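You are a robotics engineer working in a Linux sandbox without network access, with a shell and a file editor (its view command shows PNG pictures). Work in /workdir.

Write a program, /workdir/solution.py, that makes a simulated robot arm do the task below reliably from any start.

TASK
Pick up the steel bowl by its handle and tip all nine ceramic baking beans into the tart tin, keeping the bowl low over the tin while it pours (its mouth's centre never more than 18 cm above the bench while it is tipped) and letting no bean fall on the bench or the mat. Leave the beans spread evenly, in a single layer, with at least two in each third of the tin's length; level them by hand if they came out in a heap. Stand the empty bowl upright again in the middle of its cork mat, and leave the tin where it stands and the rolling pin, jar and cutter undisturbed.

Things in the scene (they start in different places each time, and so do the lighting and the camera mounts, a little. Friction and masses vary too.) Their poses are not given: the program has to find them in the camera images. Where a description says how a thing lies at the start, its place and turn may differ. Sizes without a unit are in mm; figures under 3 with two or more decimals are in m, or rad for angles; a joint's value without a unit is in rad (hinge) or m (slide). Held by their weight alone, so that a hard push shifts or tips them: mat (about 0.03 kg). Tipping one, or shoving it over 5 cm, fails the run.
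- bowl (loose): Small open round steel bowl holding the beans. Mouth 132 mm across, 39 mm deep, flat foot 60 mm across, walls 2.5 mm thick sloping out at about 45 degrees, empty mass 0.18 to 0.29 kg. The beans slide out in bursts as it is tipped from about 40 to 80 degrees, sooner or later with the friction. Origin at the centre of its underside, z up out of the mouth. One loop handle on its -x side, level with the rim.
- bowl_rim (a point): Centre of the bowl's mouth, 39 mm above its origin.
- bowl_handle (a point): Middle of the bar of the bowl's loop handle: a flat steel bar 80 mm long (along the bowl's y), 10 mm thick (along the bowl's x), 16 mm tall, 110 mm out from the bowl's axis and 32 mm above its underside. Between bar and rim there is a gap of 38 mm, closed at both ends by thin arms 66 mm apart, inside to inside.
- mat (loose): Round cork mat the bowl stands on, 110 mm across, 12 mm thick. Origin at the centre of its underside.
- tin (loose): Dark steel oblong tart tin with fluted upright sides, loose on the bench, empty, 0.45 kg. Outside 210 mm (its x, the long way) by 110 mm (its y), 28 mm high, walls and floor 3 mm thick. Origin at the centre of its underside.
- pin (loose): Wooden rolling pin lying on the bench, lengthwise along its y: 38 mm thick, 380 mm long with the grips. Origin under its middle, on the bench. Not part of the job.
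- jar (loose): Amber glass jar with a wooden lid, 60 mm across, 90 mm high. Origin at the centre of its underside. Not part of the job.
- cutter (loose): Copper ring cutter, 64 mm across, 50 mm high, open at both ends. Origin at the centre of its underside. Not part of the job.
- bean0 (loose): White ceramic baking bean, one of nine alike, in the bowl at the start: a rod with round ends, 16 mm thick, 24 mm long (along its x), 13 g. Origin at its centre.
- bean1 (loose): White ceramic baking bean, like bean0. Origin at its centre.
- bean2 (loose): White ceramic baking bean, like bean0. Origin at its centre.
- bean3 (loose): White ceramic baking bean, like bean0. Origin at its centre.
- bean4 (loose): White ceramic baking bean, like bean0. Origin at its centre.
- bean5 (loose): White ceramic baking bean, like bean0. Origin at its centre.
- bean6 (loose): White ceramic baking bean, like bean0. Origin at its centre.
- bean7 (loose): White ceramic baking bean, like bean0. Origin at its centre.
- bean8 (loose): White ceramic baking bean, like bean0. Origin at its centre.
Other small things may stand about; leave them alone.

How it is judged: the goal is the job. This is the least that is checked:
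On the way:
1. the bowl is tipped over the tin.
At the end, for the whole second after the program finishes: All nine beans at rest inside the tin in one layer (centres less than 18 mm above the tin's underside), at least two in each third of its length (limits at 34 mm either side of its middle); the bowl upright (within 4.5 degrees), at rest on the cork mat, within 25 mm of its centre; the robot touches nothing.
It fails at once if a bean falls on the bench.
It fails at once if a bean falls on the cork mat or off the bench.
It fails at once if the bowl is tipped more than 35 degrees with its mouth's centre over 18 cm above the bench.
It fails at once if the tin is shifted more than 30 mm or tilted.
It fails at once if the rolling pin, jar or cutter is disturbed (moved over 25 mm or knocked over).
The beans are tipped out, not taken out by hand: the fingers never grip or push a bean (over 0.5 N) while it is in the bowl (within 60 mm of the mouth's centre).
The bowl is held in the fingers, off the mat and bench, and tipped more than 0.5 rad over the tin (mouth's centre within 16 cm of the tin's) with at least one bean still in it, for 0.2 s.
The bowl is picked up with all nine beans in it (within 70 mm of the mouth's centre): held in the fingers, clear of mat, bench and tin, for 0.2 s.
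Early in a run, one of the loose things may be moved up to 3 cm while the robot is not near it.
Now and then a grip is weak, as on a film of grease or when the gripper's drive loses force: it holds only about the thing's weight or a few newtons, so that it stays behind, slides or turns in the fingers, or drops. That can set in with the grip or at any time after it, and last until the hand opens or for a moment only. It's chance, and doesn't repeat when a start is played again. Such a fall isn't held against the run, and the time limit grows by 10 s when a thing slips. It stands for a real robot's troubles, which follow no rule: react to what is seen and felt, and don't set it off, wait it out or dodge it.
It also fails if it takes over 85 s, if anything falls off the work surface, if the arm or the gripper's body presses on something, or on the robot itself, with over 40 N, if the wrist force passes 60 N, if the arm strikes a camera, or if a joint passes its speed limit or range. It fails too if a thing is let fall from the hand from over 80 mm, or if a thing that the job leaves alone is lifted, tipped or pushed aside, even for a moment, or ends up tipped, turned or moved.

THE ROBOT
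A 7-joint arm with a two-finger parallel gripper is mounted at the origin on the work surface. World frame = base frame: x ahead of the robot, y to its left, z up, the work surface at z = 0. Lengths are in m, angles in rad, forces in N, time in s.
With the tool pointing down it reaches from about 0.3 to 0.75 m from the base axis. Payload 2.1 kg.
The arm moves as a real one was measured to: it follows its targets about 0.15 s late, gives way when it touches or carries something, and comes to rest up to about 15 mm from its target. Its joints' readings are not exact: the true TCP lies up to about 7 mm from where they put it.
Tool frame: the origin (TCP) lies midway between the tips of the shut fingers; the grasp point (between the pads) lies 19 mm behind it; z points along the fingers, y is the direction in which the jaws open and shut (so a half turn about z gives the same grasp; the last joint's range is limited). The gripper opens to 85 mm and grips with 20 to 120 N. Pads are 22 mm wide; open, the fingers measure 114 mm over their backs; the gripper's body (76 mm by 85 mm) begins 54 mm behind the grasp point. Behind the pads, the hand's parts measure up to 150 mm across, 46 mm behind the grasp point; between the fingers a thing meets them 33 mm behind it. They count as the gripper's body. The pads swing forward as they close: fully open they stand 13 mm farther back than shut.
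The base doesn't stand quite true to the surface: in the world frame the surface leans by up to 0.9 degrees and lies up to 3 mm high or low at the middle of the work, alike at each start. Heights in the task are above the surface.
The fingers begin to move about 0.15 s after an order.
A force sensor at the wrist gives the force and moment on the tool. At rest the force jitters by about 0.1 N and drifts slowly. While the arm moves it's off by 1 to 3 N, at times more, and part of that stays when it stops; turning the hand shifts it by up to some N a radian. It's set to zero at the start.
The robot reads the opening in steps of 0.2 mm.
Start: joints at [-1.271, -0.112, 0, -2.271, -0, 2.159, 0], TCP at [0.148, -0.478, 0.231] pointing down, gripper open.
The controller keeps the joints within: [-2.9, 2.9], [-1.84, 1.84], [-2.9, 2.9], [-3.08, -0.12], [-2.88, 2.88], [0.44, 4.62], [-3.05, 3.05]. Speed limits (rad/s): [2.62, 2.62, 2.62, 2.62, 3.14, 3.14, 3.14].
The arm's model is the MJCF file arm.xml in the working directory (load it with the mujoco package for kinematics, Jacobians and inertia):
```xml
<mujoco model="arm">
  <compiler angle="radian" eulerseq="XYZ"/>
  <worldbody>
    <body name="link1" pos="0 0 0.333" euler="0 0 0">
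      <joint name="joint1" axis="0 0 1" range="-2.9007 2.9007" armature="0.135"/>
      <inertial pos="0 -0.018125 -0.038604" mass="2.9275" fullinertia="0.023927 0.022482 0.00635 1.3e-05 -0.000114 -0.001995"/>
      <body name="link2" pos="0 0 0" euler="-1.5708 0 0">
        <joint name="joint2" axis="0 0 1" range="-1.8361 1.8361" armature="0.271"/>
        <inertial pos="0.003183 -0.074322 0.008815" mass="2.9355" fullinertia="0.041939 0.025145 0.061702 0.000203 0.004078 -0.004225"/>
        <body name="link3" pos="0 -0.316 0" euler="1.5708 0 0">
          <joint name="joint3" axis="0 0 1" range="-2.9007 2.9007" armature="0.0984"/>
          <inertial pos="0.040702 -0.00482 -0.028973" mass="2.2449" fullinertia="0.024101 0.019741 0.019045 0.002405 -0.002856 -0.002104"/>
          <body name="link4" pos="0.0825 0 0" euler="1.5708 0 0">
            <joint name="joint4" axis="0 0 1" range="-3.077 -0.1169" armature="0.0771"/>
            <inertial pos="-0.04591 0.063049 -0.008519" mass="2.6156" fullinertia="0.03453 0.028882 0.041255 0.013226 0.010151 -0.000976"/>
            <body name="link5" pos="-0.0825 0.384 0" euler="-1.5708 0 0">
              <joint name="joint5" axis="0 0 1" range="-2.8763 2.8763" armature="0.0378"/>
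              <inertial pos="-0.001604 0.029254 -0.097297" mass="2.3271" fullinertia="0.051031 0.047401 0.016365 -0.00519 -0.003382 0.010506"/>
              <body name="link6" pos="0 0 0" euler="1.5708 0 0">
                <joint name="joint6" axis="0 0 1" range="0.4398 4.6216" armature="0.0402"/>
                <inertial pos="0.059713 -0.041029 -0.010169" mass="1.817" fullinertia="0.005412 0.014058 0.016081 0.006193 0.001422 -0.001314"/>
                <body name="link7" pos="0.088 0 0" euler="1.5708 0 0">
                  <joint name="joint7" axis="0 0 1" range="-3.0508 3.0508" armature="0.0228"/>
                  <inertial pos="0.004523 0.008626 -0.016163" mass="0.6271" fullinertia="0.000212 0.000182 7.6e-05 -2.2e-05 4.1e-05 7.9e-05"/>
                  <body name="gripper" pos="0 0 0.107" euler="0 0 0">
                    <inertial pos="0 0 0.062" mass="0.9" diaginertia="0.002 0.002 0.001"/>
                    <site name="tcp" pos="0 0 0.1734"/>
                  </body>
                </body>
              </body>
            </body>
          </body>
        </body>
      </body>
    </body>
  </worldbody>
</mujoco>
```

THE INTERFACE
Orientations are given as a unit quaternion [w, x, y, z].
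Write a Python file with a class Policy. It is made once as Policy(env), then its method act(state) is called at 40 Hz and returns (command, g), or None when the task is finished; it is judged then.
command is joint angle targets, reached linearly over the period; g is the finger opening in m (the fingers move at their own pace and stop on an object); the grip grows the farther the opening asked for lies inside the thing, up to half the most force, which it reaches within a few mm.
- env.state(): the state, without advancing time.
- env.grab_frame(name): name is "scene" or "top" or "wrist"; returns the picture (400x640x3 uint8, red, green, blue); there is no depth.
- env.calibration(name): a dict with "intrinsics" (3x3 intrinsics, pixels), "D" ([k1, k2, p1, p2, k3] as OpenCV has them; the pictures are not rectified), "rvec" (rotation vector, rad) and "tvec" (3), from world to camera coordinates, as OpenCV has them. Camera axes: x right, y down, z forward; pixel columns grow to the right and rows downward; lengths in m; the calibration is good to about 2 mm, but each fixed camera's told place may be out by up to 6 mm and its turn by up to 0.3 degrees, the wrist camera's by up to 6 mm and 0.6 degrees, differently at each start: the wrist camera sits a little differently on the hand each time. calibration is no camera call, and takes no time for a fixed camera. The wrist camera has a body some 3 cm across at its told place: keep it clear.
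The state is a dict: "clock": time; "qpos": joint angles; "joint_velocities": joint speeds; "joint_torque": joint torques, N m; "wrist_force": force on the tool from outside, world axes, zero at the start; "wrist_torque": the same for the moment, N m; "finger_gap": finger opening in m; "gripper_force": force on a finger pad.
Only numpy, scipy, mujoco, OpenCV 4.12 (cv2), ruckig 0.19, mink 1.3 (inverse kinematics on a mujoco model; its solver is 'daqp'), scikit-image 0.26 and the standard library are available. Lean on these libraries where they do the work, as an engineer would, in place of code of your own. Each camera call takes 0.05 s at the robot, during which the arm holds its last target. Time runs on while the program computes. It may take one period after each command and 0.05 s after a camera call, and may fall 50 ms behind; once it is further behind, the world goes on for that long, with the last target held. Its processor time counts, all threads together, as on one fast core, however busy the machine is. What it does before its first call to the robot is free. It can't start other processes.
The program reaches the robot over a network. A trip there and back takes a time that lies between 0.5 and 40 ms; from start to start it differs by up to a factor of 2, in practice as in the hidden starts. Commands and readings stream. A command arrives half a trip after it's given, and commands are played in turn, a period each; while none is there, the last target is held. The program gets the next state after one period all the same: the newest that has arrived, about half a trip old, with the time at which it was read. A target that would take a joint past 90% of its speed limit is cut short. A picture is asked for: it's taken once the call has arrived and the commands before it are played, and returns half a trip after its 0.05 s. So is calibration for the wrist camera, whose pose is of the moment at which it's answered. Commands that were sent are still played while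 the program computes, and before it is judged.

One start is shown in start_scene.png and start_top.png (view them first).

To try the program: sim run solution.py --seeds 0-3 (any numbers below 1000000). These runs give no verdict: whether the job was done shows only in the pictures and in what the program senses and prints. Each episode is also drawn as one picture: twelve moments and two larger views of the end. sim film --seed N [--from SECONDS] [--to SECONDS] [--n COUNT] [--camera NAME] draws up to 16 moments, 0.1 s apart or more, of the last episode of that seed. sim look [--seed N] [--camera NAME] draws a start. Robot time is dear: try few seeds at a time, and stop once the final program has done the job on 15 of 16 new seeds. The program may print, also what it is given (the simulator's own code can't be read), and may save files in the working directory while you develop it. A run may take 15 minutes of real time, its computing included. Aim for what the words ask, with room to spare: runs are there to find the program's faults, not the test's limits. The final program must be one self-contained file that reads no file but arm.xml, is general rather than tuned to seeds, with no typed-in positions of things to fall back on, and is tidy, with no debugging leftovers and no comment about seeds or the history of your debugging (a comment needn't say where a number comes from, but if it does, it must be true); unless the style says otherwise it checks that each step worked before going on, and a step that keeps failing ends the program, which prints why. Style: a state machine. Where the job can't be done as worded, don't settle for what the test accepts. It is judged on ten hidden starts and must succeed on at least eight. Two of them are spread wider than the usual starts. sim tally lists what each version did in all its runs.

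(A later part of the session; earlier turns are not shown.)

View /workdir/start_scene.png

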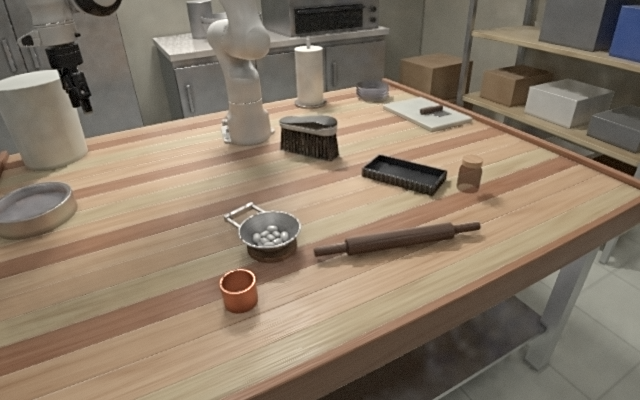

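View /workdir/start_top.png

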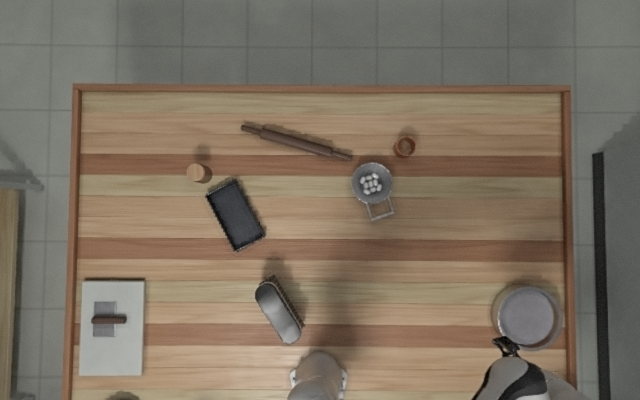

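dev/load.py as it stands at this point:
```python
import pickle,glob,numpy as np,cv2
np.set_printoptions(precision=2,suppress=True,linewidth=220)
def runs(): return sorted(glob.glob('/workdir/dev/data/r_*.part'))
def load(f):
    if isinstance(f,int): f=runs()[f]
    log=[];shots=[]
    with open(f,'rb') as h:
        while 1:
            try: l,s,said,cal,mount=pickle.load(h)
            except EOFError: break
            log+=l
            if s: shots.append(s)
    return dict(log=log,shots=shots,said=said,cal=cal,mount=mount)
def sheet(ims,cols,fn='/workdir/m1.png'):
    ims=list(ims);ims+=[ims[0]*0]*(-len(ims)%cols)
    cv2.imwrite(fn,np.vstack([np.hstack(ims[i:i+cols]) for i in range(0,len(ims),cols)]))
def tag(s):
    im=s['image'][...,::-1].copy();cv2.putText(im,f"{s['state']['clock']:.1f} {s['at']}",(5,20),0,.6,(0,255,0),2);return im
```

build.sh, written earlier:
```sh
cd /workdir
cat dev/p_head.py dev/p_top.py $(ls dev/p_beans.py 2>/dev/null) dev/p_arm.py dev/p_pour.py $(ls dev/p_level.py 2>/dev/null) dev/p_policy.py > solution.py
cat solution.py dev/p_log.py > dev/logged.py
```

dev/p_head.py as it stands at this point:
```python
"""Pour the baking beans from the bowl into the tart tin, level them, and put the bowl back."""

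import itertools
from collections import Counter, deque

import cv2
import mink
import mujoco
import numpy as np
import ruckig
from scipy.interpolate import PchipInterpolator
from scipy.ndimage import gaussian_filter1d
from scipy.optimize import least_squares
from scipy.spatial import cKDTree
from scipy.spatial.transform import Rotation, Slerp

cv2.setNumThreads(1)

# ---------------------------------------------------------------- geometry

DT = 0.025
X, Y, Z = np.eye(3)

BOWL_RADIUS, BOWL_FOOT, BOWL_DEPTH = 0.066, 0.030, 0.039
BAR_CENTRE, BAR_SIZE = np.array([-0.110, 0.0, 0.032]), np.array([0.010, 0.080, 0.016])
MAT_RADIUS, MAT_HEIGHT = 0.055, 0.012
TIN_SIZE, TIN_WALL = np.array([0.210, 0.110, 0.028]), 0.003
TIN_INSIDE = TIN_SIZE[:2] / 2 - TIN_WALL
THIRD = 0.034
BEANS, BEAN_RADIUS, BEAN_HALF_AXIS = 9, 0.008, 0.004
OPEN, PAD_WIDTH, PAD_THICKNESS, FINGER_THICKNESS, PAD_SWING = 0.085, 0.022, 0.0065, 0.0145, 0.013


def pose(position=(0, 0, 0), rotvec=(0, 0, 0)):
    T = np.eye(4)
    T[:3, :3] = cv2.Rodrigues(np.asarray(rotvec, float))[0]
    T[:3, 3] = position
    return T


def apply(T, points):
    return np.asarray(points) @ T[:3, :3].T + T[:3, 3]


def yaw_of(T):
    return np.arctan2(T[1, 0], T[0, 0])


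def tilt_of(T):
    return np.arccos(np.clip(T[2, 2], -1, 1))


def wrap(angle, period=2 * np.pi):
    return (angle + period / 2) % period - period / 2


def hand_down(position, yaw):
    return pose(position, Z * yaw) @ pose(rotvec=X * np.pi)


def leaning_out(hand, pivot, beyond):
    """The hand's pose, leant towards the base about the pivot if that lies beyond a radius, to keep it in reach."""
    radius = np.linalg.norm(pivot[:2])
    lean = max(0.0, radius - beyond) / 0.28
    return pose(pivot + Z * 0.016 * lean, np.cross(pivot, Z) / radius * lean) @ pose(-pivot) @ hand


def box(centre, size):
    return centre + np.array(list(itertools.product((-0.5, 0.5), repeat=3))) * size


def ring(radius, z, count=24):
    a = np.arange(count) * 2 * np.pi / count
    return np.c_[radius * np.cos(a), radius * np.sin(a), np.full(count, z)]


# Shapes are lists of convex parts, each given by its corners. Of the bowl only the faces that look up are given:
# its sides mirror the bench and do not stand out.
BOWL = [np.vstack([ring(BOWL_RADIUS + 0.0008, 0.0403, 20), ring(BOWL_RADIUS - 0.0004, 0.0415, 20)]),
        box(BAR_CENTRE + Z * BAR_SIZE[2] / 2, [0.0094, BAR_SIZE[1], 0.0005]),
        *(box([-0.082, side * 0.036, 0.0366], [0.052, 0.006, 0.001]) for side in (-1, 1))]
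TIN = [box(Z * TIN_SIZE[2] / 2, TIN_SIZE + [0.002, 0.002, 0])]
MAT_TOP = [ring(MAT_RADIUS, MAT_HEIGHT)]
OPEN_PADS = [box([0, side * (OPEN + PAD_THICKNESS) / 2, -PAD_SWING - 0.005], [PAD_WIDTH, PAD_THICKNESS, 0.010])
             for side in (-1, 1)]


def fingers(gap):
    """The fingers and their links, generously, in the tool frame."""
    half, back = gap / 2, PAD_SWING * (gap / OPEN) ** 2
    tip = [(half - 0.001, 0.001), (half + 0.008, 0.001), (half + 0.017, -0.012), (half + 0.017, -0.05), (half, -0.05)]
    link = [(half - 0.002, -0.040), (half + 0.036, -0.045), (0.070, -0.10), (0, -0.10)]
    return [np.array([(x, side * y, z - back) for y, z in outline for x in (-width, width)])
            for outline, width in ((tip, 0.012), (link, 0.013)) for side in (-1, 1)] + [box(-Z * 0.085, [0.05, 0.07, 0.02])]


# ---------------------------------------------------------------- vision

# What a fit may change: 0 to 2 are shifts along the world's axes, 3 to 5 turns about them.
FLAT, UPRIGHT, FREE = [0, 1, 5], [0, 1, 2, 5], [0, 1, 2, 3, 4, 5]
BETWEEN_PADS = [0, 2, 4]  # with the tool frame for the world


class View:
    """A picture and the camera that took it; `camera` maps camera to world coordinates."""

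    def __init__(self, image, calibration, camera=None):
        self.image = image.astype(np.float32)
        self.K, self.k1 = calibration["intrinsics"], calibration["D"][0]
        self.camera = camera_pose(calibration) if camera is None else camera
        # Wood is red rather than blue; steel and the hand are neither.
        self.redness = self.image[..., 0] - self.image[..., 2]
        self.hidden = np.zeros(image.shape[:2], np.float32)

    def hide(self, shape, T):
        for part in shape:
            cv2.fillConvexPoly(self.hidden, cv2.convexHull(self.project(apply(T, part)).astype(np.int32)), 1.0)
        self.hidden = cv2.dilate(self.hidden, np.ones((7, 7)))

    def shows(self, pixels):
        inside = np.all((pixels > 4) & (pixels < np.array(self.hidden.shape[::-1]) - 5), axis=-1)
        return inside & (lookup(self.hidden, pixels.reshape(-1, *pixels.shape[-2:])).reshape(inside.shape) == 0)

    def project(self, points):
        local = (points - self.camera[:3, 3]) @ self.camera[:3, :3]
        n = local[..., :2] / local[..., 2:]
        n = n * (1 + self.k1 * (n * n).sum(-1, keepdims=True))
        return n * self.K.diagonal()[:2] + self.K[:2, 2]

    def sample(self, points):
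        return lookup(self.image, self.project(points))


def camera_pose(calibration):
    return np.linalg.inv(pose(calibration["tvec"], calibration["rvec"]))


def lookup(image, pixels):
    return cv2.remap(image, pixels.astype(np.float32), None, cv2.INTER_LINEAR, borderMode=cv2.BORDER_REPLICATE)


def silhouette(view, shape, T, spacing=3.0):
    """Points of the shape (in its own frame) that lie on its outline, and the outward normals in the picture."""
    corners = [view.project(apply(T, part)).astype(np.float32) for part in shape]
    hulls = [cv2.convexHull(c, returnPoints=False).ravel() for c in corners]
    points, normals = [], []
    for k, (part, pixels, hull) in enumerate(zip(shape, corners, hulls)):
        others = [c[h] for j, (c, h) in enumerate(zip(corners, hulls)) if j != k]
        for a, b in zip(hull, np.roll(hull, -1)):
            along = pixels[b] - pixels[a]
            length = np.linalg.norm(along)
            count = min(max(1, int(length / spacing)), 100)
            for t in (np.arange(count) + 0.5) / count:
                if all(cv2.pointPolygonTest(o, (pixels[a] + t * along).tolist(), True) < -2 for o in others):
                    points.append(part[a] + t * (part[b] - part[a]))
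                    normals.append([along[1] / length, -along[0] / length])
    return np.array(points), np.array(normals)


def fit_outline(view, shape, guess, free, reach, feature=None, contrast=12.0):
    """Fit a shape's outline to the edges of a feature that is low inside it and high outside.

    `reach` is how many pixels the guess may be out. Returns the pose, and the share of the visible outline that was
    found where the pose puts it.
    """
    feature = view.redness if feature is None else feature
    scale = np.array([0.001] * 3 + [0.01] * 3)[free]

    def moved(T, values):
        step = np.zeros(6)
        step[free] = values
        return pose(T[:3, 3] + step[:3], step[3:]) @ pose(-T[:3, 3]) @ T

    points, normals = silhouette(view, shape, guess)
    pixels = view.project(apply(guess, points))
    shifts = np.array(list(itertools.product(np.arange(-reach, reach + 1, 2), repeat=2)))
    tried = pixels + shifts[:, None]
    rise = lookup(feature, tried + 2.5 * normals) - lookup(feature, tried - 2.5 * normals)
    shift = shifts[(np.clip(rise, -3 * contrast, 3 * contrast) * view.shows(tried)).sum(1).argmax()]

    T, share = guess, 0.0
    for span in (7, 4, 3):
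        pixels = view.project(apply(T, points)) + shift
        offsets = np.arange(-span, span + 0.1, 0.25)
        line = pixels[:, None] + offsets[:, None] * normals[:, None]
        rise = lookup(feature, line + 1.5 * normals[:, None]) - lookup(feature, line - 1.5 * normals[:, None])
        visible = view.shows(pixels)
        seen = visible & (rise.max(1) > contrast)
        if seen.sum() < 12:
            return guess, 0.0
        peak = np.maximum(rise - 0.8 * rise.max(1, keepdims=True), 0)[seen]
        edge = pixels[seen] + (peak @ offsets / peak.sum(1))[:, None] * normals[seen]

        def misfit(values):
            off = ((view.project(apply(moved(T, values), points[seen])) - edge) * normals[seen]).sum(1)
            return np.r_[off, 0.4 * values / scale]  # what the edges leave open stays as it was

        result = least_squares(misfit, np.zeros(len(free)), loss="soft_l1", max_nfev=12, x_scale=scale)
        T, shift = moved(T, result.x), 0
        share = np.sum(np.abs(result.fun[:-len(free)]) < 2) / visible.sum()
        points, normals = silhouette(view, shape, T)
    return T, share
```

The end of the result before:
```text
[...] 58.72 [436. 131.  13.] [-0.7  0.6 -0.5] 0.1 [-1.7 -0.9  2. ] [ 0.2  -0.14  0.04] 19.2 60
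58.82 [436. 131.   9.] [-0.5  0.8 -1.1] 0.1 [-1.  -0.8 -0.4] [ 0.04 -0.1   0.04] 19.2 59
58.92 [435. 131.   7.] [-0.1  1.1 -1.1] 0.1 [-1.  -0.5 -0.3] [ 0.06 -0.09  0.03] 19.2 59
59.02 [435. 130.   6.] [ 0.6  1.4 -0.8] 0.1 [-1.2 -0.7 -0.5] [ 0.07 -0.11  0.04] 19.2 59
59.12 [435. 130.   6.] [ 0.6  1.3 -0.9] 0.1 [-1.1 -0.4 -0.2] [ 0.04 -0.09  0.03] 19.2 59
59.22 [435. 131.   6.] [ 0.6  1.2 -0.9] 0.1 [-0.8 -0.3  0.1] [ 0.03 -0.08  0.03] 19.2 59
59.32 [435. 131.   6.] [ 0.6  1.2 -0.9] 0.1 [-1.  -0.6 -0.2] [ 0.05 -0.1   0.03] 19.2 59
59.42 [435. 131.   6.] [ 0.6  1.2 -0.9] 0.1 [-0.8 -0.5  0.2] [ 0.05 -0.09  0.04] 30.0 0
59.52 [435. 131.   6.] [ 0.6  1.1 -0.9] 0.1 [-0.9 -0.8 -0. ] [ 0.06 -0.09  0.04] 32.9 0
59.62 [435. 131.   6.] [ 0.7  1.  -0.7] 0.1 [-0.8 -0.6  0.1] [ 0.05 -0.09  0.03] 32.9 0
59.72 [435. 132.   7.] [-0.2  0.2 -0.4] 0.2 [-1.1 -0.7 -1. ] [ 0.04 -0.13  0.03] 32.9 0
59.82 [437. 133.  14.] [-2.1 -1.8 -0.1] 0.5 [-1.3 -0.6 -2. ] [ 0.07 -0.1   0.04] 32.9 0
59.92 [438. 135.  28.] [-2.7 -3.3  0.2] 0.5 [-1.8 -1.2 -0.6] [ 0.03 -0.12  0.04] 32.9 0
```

```bash
cd /workdir && cat > dev/contact.py <<'E'
from load import *
import sys
exec(open('/workdir/solution.py').read())
arm=Arm()
for k in map(int,sys.argv[1:]):
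    D=load(k);L=D['log'];T=np.array([l[0] for l in L]);F=np.array([l[2] for l in L]);M=np.array([l[3] for l in L])
    for s in D['shots']:
        if s['name']=='wrist' and s['at']=='move_bean' or (s['name']=='wrist' and s['at'].startswith('[') and s['state']['clock']>33):
            t=s['state']['clock'];i0=np.searchsorted(T,t+0.1);f0=F[i0-4:i0+2].mean(0);m0=M[i0-4:i0+2].mean(0)
            tin=s['tin'];print('run',k,f'{t:.1f}',s['at'])
            for i in range(i0,i0+75):
                if i>=len(L) or L[i][5]>20: break
                f=F[i]-f0;m=M[i]-m0
                if np.linalg.norm(f)>1.8:
                    H=arm.hand(L[i][1]);R=H[:3,:3];fh=R.T@f;mh=R.T@m
                    r=np.cross(fh,mh)/(fh@fh)
                    p=r+fh*(0.1734-r[2])/fh[2]
                    print(f'   {T[i]:.2f} gap {L[i][4]*1000:.1f} g {L[i][5]:.1f} h {(np.linalg.inv(tin)@H)[2,3]*1000-3:.1f} f',fh.round(1),'at tip plane',(p[:2]*1000).round(0))
E
python dev/contact.py 6 7 8 9 11 12 13 14
```

```text
run 6 34.9 [ 17.5    -15.5981  30.0022  31.6569] [-58.75   -14.5981] 4.8
run 6 41.9 [21.2426  7.7574 45.0033 33.7274] [-64.2574  15.7574] 4.7
run 6 48.9 [-10.      11.       0.      31.6569] [-64.375 -34.   ] 4.1
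run 7 37.0 [-28.     -1.    150.011  26.   ] [-64.375  20.   ] 5.0
run 7 41.3 [ 35. -24.   0.  26.] [-68.5  20. ] 5.0
   42.80 gap 15.3 g 14.5 h 2.8 f [ 0.1  0.5 -2. ] at tip plane [-5. 26.]
run 7 49.5 [20.5981  2.5    60.0044 33.7274] [ 71.0981 -13.5   ] 5.0
run 7 57.1 [ 1.5529 15.2044 15.0011 23.    ] [-66.9471  -1.7956] 3.5
run 8 35.7 [20.7765 28.1022 15.0011 31.6569] [61.0265 25.1022] 5.0
   36.75 gap 31.7 g 4.9 h 4.1 f [-1.5  1.2 -7.7] at tip plane [-20.  35.]
   36.77 gap 31.7 g 0.6 h 4.2 f [-0.9  0.6 -1.7] at tip plane [-58.  92.]
   37.02 gap 27.0 g 3.0 h 4.5 f [-0.9  4.7 -5.7] at tip plane [-15. 119.]
   37.05 gap 23.4 g 2.1 h 4.7 f [ 0.9  1.6 -4.4] at tip plane [14. 68.]
   37.08 gap 19.7 g 2.9 h 4.9 f [ 0.1  1.8 -2.3] at tip plane [ 8. 57.]
run 8 42.1 [-20.7765  18.8978  15.0011  26.    ] [ 63.5985 -25.1022] 4.8
   43.17 gap 26.1 g 3.7 h 3.9 f [-0.5  0.4 -5.6] at tip plane [ 3. 26.]
   43.19 gap 26.1 g 1.3 h 3.9 f [-1.9  1.6 -2.3] at tip plane [-87.  99.]
   43.42 gap 21.2 g 1.0 h 4.2 f [-0.2  1.7 -1.7] at tip plane [ -5. 132.]
   43.44 gap 17.6 g 1.9 h 4.2 f [-0.3  3.  -3.9] at tip plane [-13. 108.]
run 8 49.0 [ 23.      -1.8038 150.011   33.7274] [-61.375   -2.8038] 3.9
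   50.49 gap 21.8 g 19.6 h 5.4 f [ 0.   0.9 -2.9] at tip plane [11. 28.]
run 8 56.2 [-25.      -8.       0.      33.7274] [64.375 -2.   ] 4.8
   57.23 gap 33.7 g 2.8 h 2.4 f [ 0.1  0.2 -3.9] at tip plane [15. -7.]
   57.63 gap 29.0 g 4.6 h 2.7 f [-1.3  3.8 -8. ] at tip plane [-13.  43.]
   57.66 gap 25.4 g 1.2 h 3.0 f [-0.2  1.6 -3.1] at tip plane [-8. 77.]
   57.68 gap 21.8 g 15.4 h 3.2 f [-0.5  2.4 -5.4] at tip plane [-10.  59.]
run 9 35.1 [-12.6  -7.2  15.   28.1] [-61.8 -22.2] 3.8
   36.27 gap 28.1 g 1.4 h 1.4 f [-0.2 -1.  -2.1] at tip plane [ 19. -39.]
   36.29 gap 28.1 g 0.6 h 1.4 f [-0.3 -1.3 -1.3] at tip plane [ 15. -34.]
run 9 41.8 [-26.2  15.  120.   26. ] [-69.6  17. ] 5.0
run 9 48.4 [ -0.2  15.8 135.   28.1] [68.4 -8.2] 5.0
run 9 55.4 [ 34.2  -4.8 135.   32.9] [-47.8 -11.8] 4.0
   56.54 gap 32.9 g 2.8 h 0.9 f [-1.5 -1.2 -5.4] at tip plane [-35.   1.]
   56.57 gap 32.9 g 0.9 h 1.0 f [-1.2 -1.1 -2.4] at tip plane [-50. -31.]
   56.59 gap 32.9 g 1.5 h 1.0 f [-1.  -1.  -3.1] at tip plane [-27.   8.]
   56.62 gap 32.9 g 0.9 h 1.0 f [-0.8 -1.  -2.4] at tip plane [-50. -28.]
   56.64 gap 32.9 g 1.3 h 1.0 f [-0.9 -1.  -2.6] at tip plane [-41.  -5.]
   56.67 gap 32.9 g 1.0 h 1.0 f [-0.8 -1.  -2.2] at tip plane [-53. -19.]
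   56.69 gap 32.9 g 1.2 h 1.0 f [-0.8 -0.9 -2.6] at tip plane [-48. -15.]
   56.72 gap 32.9 g 1.1 h 1.0 f [-0.9 -1.  -2.5] at tip plane [-48.  -8.]
   56.74 gap 32.9 g 1.2 h 1.0 f [-1.  -0.9 -2.4] at tip plane [-39. -21.]
   56.77 gap 32.4 g 2.3 h 1.0 f [-1.8  2.2 -3.6] at tip plane [-55. 140.]
   56.79 gap 29.3 g 1.0 h 1.2 f [-0.1  1.3 -2.4] at tip plane [-23.  80.]
   56.82 gap 25.7 g 0.7 h 1.4 f [ 0.4  1.6 -1.5] at tip plane [ 15. 110.]
   56.84 gap 22.2 g 7.7 h 1.6 f [-0.   1.2 -2. ] at tip plane [-15.  67.]
run 11 35.3 [34.  35.   0.  33.7] [56.1 26. ] 5.0
   36.33 gap 33.7 g 2.9 h 3.2 f [-0.5  0.4 -5. ] at tip plane [-8. 39.]
   36.36 gap 33.7 g 1.1 h 3.3 f [-1.3  1.  -2.9] at tip plane [-53.  64.]
   36.38 gap 33.7 g 1.3 h 3.3 f [-0.3  0.3 -2.2] at tip plane [-53.  95.]
   36.41 gap 33.7 g 0.8 h 3.3 f [-0.6  0.6 -1.9] at tip plane [-59.  77.]
   36.43 gap 33.7 g 1.1 h 3.3 f [-0.8  0.6 -2.1] at tip plane [-13.  63.]
   36.46 gap 33.7 g 0.9 h 3.3 f [-0.8  0.7 -1.9] at tip plane [-33.  54.]
   36.48 gap 33.7 g 1.0 h 3.3 f [-0.7  0.6 -2.1] at tip plane [-26.  67.]
   36.51 gap 33.7 g 0.9 h 3.3 f [-0.7  0.5 -1.9] at tip plane [-39.  75.]
   36.53 gap 33.7 g 1.0 h 3.3 f [-0.5  0.5 -1.9] at tip plane [-49.  79.]
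   36.56 gap 33.2 g 2.1 h 3.3 f [-0.   2.4 -4.2] at tip plane [  2. 128.]
   36.58 gap 30.3 g 5.1 h 3.4 f [-0.8  2.9 -9.6] at tip plane [-7. 53.]
   36.61 gap 26.7 g 1.4 h 3.8 f [ 0.1  1.2 -3.8] at tip plane [-1. 59.]
   36.63 gap 22.9 g 5.0 h 4.0 f [ 0.   1.3 -4.1] at tip plane [-10.  38.]
run 11 42.8 [-88.  -12.   90.   26.9] [ 77.9 -12. ] 2.0
run 12 33.8 [-11.   -0.2 150.   32.9] [57.2 -9.2] 5.0
run 12 40.8 [14.  14.8 30.  34. ] [55.  18.8] 3.3
   41.93 gap 34.0 g 2.2 h 1.5 f [-0.7 -1.  -3.6] at tip plane [-14.   8.]
   42.26 gap 30.4 g 1.2 h 1.7 f [-0.5  1.2 -2.2] at tip plane [ -0. 141.]
run 13 35.4 [-41.  -4. 120.  26.] [64.4 -8. ] 5.0
   36.43 gap 26.1 g 5.1 h 2.9 f [-3. -1. -9.] at tip plane [-41.   3.]
   36.68 gap 21.2 g 1.1 h 3.1 f [ 0.1  1.7 -2. ] at tip plane [ -3. 127.]
   36.71 gap 17.6 g 1.1 h 3.2 f [-0.   1.7 -2.2] at tip plane [ -4. 108.]
run 13 42.5 [ 3.2  2.8 45.  30. ] [56.2 15.8] 5.0
run 13 49.2 [-50. -34.   0.  34.] [ 64.4 -29. ] 5.0
   50.68 gap 22.0 g 17.1 h 2.9 f [-0.2  0.6 -2.6] at tip plane [ 5. 11.]
run 14 33.5 [ 14.  -8. 150.  26.] [-68.5  20. ] 5.0
   34.58 gap 26.1 g 2.2 h 3.5 f [ 0.6  1.3 -4. ] at tip plane [30. 17.]
   34.60 gap 26.1 g 0.6 h 3.5 f [ 0.6  0.9 -1.8] at tip plane [1. 8.]
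   34.62 gap 26.1 g 1.2 h 3.5 f [ 0.5  1.1 -2.2] at tip plane [ 27. -16.]
   34.67 gap 26.1 g 1.1 h 3.5 f [ 0.7  0.8 -1.8] at tip plane [28. 10.]
   34.70 gap 26.1 g 0.7 h 3.5 f [ 0.5  1.  -1.4] at tip plane [26. 24.]
   34.73 gap 26.1 g 1.1 h 3.5 f [ 0.5  0.9 -1.8] at tip plane [33.  8.]
   34.75 gap 26.1 g 0.7 h 3.5 f [ 0.6  1.1 -1.5] at tip plane [32. 22.]
   34.77 gap 26.1 g 1.1 h 3.5 f [ 0.6  0.9 -1.7] at tip plane [36. 12.]
   34.80 gap 26.1 g 0.8 h 3.5 f [ 0.4  0.9 -1.7] at tip plane [47. 34.]
   34.83 gap 26.1 g 1.0 h 3.5 f [ 0.6  0.9 -2. ] at tip plane [34. 16.]
   34.85 gap 26.1 g 0.8 h 3.5 f [ 0.6  0.9 -1.7] at tip plane [30. 34.]
   34.88 gap 26.1 g 1.0 h 3.5 f [ 0.7  1.  -2.1] at tip plane [23. 12.]
   34.90 gap 24.6 g 0.9 h 3.5 f [-0.3 -1.8 -1.7] at tip plane [  -5. -142.]
run 14 40.6 [ 50.  -17.   45.   33.7] [-64.4  -4. ] 5.0
   41.65 gap 33.7 g 7.2 h 2.7 f [ -2.4   2.4 -12.4] at tip plane [-19.  33.]
   41.67 gap 33.7 g 2.4 h 2.7 f [-1.7  1.6 -5.4] at tip plane [-28.  38.]
   41.70 gap 33.7 g 0.8 h 2.9 f [-0.5  0.7 -1.6] at tip plane [-96.  75.]
   41.73 gap 33.7 g 1.1 h 2.9 f [-0.9  0.9 -1.7] at tip plane [-60.  29.]
   41.75 gap 33.7 g 0.9 h 2.9 f [-0.9  1.1 -1.8] at tip plane [-45.  46.]
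   41.77 gap 33.7 g 1.0 h 2.9 f [-0.9  0.8 -1.8] at tip plane [-57.  48.]
   41.80 gap 33.7 g 0.9 h 2.9 f [-1.   0.9 -1.7] at tip plane [-52.  46.]
   41.83 gap 33.7 g 1.0 h 2.9 f [-0.7  0.9 -1.8] at tip plane [-63.  61.]
   41.85 gap 33.7 g 1.0 h 2.8 f [-1.1  0.8 -1.8] at tip plane [-57.  43.]
   41.88 gap 32.3 g 4.2 h 2.8 f [-2.1  3.9 -7.2] at tip plane [-23.  72.]
   41.90 gap 29.0 g 4.5 h 3.1 f [-0.9  2.4 -8. ] at tip plane [-20.  42.]
   41.92 gap 25.4 g 1.3 h 3.4 f [ 0.1  2.  -3. ] at tip plane [-16.  52.]
   41.95 gap 21.8 g 15.1 h 3.5 f [-0.6  1.4 -7.2] at tip plane [-15.   9.]
```

```bash
cd /workdir && grep -n "def move_bean" -A32 dev/p_policy.py; grep -n "DBG" dev/p_*.py | head -30; cat dev/dry.py
```

```text
460:    def move_bean(self):
461-        grasp, place, _ = self.next_move
462-        self.say(f"{grasp*[1000,1000,57.3,1000]} {place[:2]*1000} {self.next_move[2]*1000:.1f}") #DBG
463-        self.opening = grasp[3]
464-        yield from self.move(self.over_bean(grasp, 0.06), self.over_bean(grasp, 0.032))
465-        yield from self.settle(0.002, 0.6)
466-        tin, share = fit_outline(self.look("wrist"), TIN, self.tin, UPRIGHT, 8)
467-        self.say(f"{(tin[:3,3]-self.tin[:3,3])*1000} {share:.2f}") #DBG
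468-        if share > 0.4 and np.linalg.norm(tin[:3, 3] - self.tin[:3, 3]) < 0.007:
469-            self.tin = tin
470-        yield from self.move(self.over_bean(grasp, 0.026), self.over_bean(grasp, 0.002), speed=0.05, until=self.touch(4))
471-        yield from self.settle(0.002, 0.4)
472-        self.say(f"{(self.hand()[:3,3]-self.over_bean(grasp,0)[:3,3])*1000} {self.state['wrist_force']}") #DBG
473-        if self.hand()[2, 3] - self.over_bean(grasp, 0)[2, 3] > 0.018:
474-            return self.drop_grasp("the fingers did not get down beside the bean")
475-        self.opening = 0.012
476-        if not (yield from self.wait(0.6, lambda: self.state["gripper_force"] > 10)):
477-            self.opening = grasp[3]
478-            return self.drop_grasp("the fingers missed the bean")
479-        yield from self.move(self.over_bean(grasp, 0.029), self.over_bean(place, 0.029), speed=0.16)
480-        yield from self.move(self.over_bean(place, 0.003), speed=0.06, until=self.touch(4))
481-        yield from self.wait(0.1)
482-        self.say(f"{self.state['finger_gap']*1000:.1f} {self.state['gripper_force']:.0f}") #DBG
483-        self.opening = max(place[3], self.state["finger_gap"] + 0.007)
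484-        yield from self.wait(0.3)
485-        return self.inspect_beans
486-
487-    def drop_grasp(self, reason):
488-        self.failed_grasps.append(self.next_move[0])
489-        self.say(reason)
490-        return self.inspect_beans
dev/p_policy.py:105:        self.say(f"hold {share:.2f} {(apply(seen,BAR_CENTRE)-apply(expected,BAR_CENTRE))*1000}") #DBG
dev/p_policy.py:133:        self.say(f"tin {share:.2f} {shift*1000} {turn:.3f}") #DBG
dev/p_policy.py:141:        self.say(f"mat {share:.2f} {(seen[:3,3]-guess[:3,3])*1000}") #DBG
dev/p_policy.py:254:        self.say(f"{pads[:3,3]*1000} {pads_share:.2f} {self.tin[:3,3]*1000} {share:.2f}") #DBG
dev/p_policy.py:266:        self.say(f"plan {np.degrees([self.plan.end,self.plan.spout])} {self.plan.grip[:3,0]}") #DBG
dev/p_policy.py:269:        self.say(f"{bowl[:3,3]*1000} {np.degrees(tilt_of(bowl)):.1f} {share:.2f}") #DBG
dev/p_policy.py:278:        self.say(f"{self.bowl[:3,3]*1000} {np.degrees(tilt_of(self.bowl)):.1f} {share:.2f}") #DBG
dev/p_policy.py:398:        self.say(f"{bowl[:3,3]*1000} {np.degrees(tilt_of(bowl)):.1f} {share:.2f}") #DBG
dev/p_policy.py:434:        self.say(f"{np.sort(beans[:,0]*1000).round()}") #DBG
dev/p_policy.py:462:        self.say(f"{grasp*[1000,1000,57.3,1000]} {place[:2]*1000} {self.next_move[2]*1000:.1f}") #DBG
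dev/p_policy.py:467:        self.say(f"{(tin[:3,3]-self.tin[:3,3])*1000} {share:.2f}") #DBG
dev/p_policy.py:472:        self.say(f"{(self.hand()[:3,3]-self.over_bean(grasp,0)[:3,3])*1000} {self.state['wrist_force']}") #DBG
dev/p_policy.py:482:        self.say(f"{self.state['finger_gap']*1000:.1f} {self.state['gripper_force']:.0f}") #DBG
import sys,io,contextlib,pickle,glob
exec(open('/workdir/solution.py').read())
np.set_printoptions(precision=2,suppress=True,linewidth=200)
cal={k:v[1] for k,v in pickle.load(open(sorted(glob.glob('dev/data/p0*'))[0],'rb')).items() if k!='st'}
class Env:
    def grab_frame(s,n): return np.zeros((400,640,3),np.uint8)
    def calibration(s,n): return cal[n]
    def state(s): return s.st
class Obstacles:
    def __init__(s,*a): pass
    def clearance(s,b): return 1.
fit_outline=lambda v,sh,g,*a,**k:(g,1.)
find_tin=lambda v:(TINP,1.);find_bowl=lambda v,z:BOWLP;find_mat=lambda v,g:(g,1.);find_slipped_bowl=lambda *a:None
def find_beans(v,T,contrast=0): return np.zeros((0,3)) if contrast else B.copy()
r=np.random.default_rng(int(sys.argv[1]));bad=0;CN=Counter();TT=[]
for i in range(int(sys.argv[2])):
    while 1:
        t=np.r_[r.uniform(.38,.74),r.uniform(-.40,.40),0];b=np.r_[r.uniform(.45,.72),r.uniform(-.40,.40),.012]
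        if .24<np.linalg.norm(t-b)<.65 and np.linalg.norm(t)<.77 and np.linalg.norm(b)<.77: break
    TINP=pose(t,Z*r.uniform(0,np.pi));BOWLP=pose(b,Z*r.uniform(-1.3,1.3))
    c=r.choice([-.08,0,.08]);B=[]
    while len(B)<9:
        n=np.r_[np.clip(c+r.normal()*.025,-.09,.09),r.uniform(-.04,.04),r.uniform(0,3)]
        if all(np.linalg.norm(bean_axes(n)[0][:,None]-bean_axes(o)[0],axis=-1).min()>.016 for o in B): B.append(n)
    B=np.array(B);env=Env();q=np.array([-1.271,-.112,0,-2.271,0,2.159,0]);gap=.085
    if len(sys.argv)>3 and i not in eval(sys.argv[3]): r0=0;continue
    out=io.StringIO();low=1;vmax=0;cmd=q;base=1;lowhi=1
    with contextlib.redirect_stdout(out):
        P=Policy(env);k=0;said=[''];P.say=lambda x:(said.append(x),print(round(k*DT,1),x))
        while 1:
            f=60. if P.opening<.0125 and gap<.017 else 0.
            env.st=dict(clock=k*DT,qpos=q,joint_velocities=q*0,wrist_force=np.zeros(3),finger_gap=gap,gripper_force=f)
            n=len(said);res=P.act(env.st)
            if res is None: break
            if said[n-1]=='move_bean' and len(said)>n:
                g,p,_=P.next_move;j=np.argmin(np.linalg.norm(B[:,:2]-g[:2],axis=1));B[j,:2]=p[:2]+pose(rotvec=Z*(p[2]-g[2]))[:2,:2]@(B[j,:2]-g[:2]);B[j,2]+=p[2]-g[2];len(sys.argv)>3 and print(j,g*[1e3,1e3,57,1e3],p[:2]*1e3,_,B[j,:2]*1e3,file=sys.stderr)
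            vmax=max(vmax,(np.abs(res[0]-cmd)/DT/[2.62,2.62,2.62,2.62,3.14,3.14,3.14]).max());cmd=res[0]
            q=P.reference;gap=max(P.opening,.009);k+=1
            if k%4==0:
                H=P.arm.hand(q);bl=place_balls(HAND_BALLS[1:],[H]);low=min(low,(bl[:,2]-bl[:,3]).min());base=min(base,(np.hypot(bl[:,0],bl[:,1])-bl[:,3]).min())
                if said[-1] in('inspect_tin','approach','inspect_beans') and min(np.linalg.norm(H[:2,3]-x[:2]) for x in (t,apply(BOWLP,BAR_CENTRE)))>.13: lowhi=min(lowhi,H[2,3])
    if len(sys.argv)>3: print(out.getvalue()[-420:],'q',q,'last',P.arm.config.q,'err',P.arm.reach.compute_error(P.arm.config)*1000,'grip',P.plan.q_lookout,(B*[1000,1000,57]).round().tolist())
    CN[said[-2][17:24].strip('[]').replace(' ','')]+=1
    TT.append(k*DT)
    if said[-1]!='done' or low<.03 or base<.15 or lowhi<.105: bad+=1;print(i,t[:2],round(np.degrees(wrap(yaw_of(TINP)-np.arctan2(t[1],t[0]),np.pi))),b[:2],round(np.degrees(yaw_of(BOWLP))),np.array([low,base,lowhi])*1000,round(vmax,2),round(k*DT),said[-2:])
print('bad',bad,Counter(''.join(sorted(k)) for k in CN.elements()),np.percentile(TT,[50,90,100]))
```

```bash
cd /workdir && python - <<'E'
import re
p='dev/p_policy.py';s=open(p).read()
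a=s.index("        yield from self.move(self.over_bean(grasp, 0.026), self.over_bean(grasp, 0.002)")
b=s.index("        yield from self.wait(0.1)\n        self.say(f\"{self.state['finger_gap']*1000:.1f}")
s=s[:a]+'''        touching = self.touch(3.5)
        if (yield from self.move(self.over_bean(grasp, 0.026), self.over_bean(grasp, 0), speed=0.045, until=touching)):
            yield from self.wait(0.15, touching)
        height = self.hand()[2, 3] - self.over_bean(grasp, 0)[2, 3]
        self.say(f"{(self.hand()[:3,3]-self.over_bean(grasp,0)[:3,3])*1000} {self.state['wrist_force']}") #DBG
        if height > 0.018:
            return self.drop_grasp("the fingers did not get down beside the bean")
        if height < 0.007:
            # Pads that close while they touch the floor drag the tin along.
            height += 0.0035
            yield from self.move(self.over_bean(grasp, height), speed=0.05)
        self.opening = 0.012
        if not (yield from self.wait(0.6, lambda: self.state["gripper_force"] > 10)):
            self.opening = grasp[3]
            return self.drop_grasp("the fingers missed the bean")
        yield from self.move(self.over_bean(grasp, 0.030), self.over_bean(place, 0.030), speed=0.16)
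        yield from self.move(self.over_bean(place, min(height, 0.007) + 0.0015), speed=0.06, until=self.touch(4))
'''+s[b:]
open(p,'w').write(s)
p='dev/p_head.py';s=open(p).read()
s=s.replace('''        n = local[..., :2] / local[..., 2:]
        n = n * (1 + self.k1 * (n * n).sum(-1, keepdims=True))
''','''        # The limits keep points that lie far outside the picture from folding back into it.
        n = local[..., :2] / np.maximum(local[..., 2:], 0.005)
        n = n * (1 + self.k1 * np.minimum((n * n).sum(-1, keepdims=True), 2.0))
''')
open(p,'w').write(s)
import pickle,glob
for k,v in pickle.load(open(sorted(glob.glob('dev/data/p0*'))[0],'rb')).items():
    if k!='st':
        c=v[1];K=c['intrinsics'];print(k,c['D'],(320/K[0,0])**2+(200/K[1,1])**2)
E
sh dev/build.sh
sed -e "s/^    CN\[said/    if '5' in said[-2][17:24] or '6' in said[-2][17:24]: print('END',i,said[-2],round(k*DT),None if P.next_move is None else round(P.next_move[2]*1000,1),round(np.linalg.norm(t),2))\n    CN[said/" dev/dry.py > dev/dry2.py
for s in 1 2 3 4; do python dev/dry2.py $s 20 > /tmp/d$s.txt 2>&1 & done; wait; cat /tmp/d?.txt
```

```text
top [0.01906527 0.         0.         0.         0.        ] 1.070644933120747
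scene [-0.07750427  0.          0.          0.          0.        ] 0.8940677157540045
wrist [-0.0066991  0.         0.         0.         0.       ] 1.5627065320789155
END 8 beans per third: [2 2 5] 52 -6.4 0.43
END 14 beans per third: [5 2 2] 52 -6.4 0.48
END 15 beans per third: [5 2 2] 60 -3.8 0.53
END 17 beans per third: [5 2 2] 61 -4.9 0.66
END 19 beans per third: [2 2 5] 59 -5.5 0.66
bad 0 Counter({'333': 6, '234': 5, '225': 5, '233': 3, '224': 1}) [59.65 67.27 71.5 ]
END 4 beans per third: [2 2 5] 53 -8.0 0.59
END 10 beans per third: [5 2 2] 52 -5.2 0.47
END 12 beans per third: [2 2 5] 56 -2.5 0.63
END 15 beans per third: [2 2 5] 60 -4.0 0.57
bad 0 Counter({'333': 6, '234': 5, '225': 4, '233': 3, '224': 2}) [55.56 67.95 68.2 ]
END 8 beans per third: [5 2 2] 60 -4.5 0.42
END 15 beans per third: [5 2 2] 46 -1.7 0.68
END 16 beans per third: [2 2 5] 51 -3.9 0.42
bad 0 Counter({'333': 9, '224': 3, '225': 3, '234': 3, '233': 2}) [57.17 67.78 77.83]
END 4 beans per third: [2 2 5] 61 -1.6 0.47
END 5 beans per third: [5 2 2] 54 -2.2 0.6
END 11 beans per third: [5 2 2] 57 -2.9 0.51
bad 0 Counter({'234': 8, '333': 6, '225': 3, '233': 2, '223': 1}) [60.1  66.51 73.55]
```

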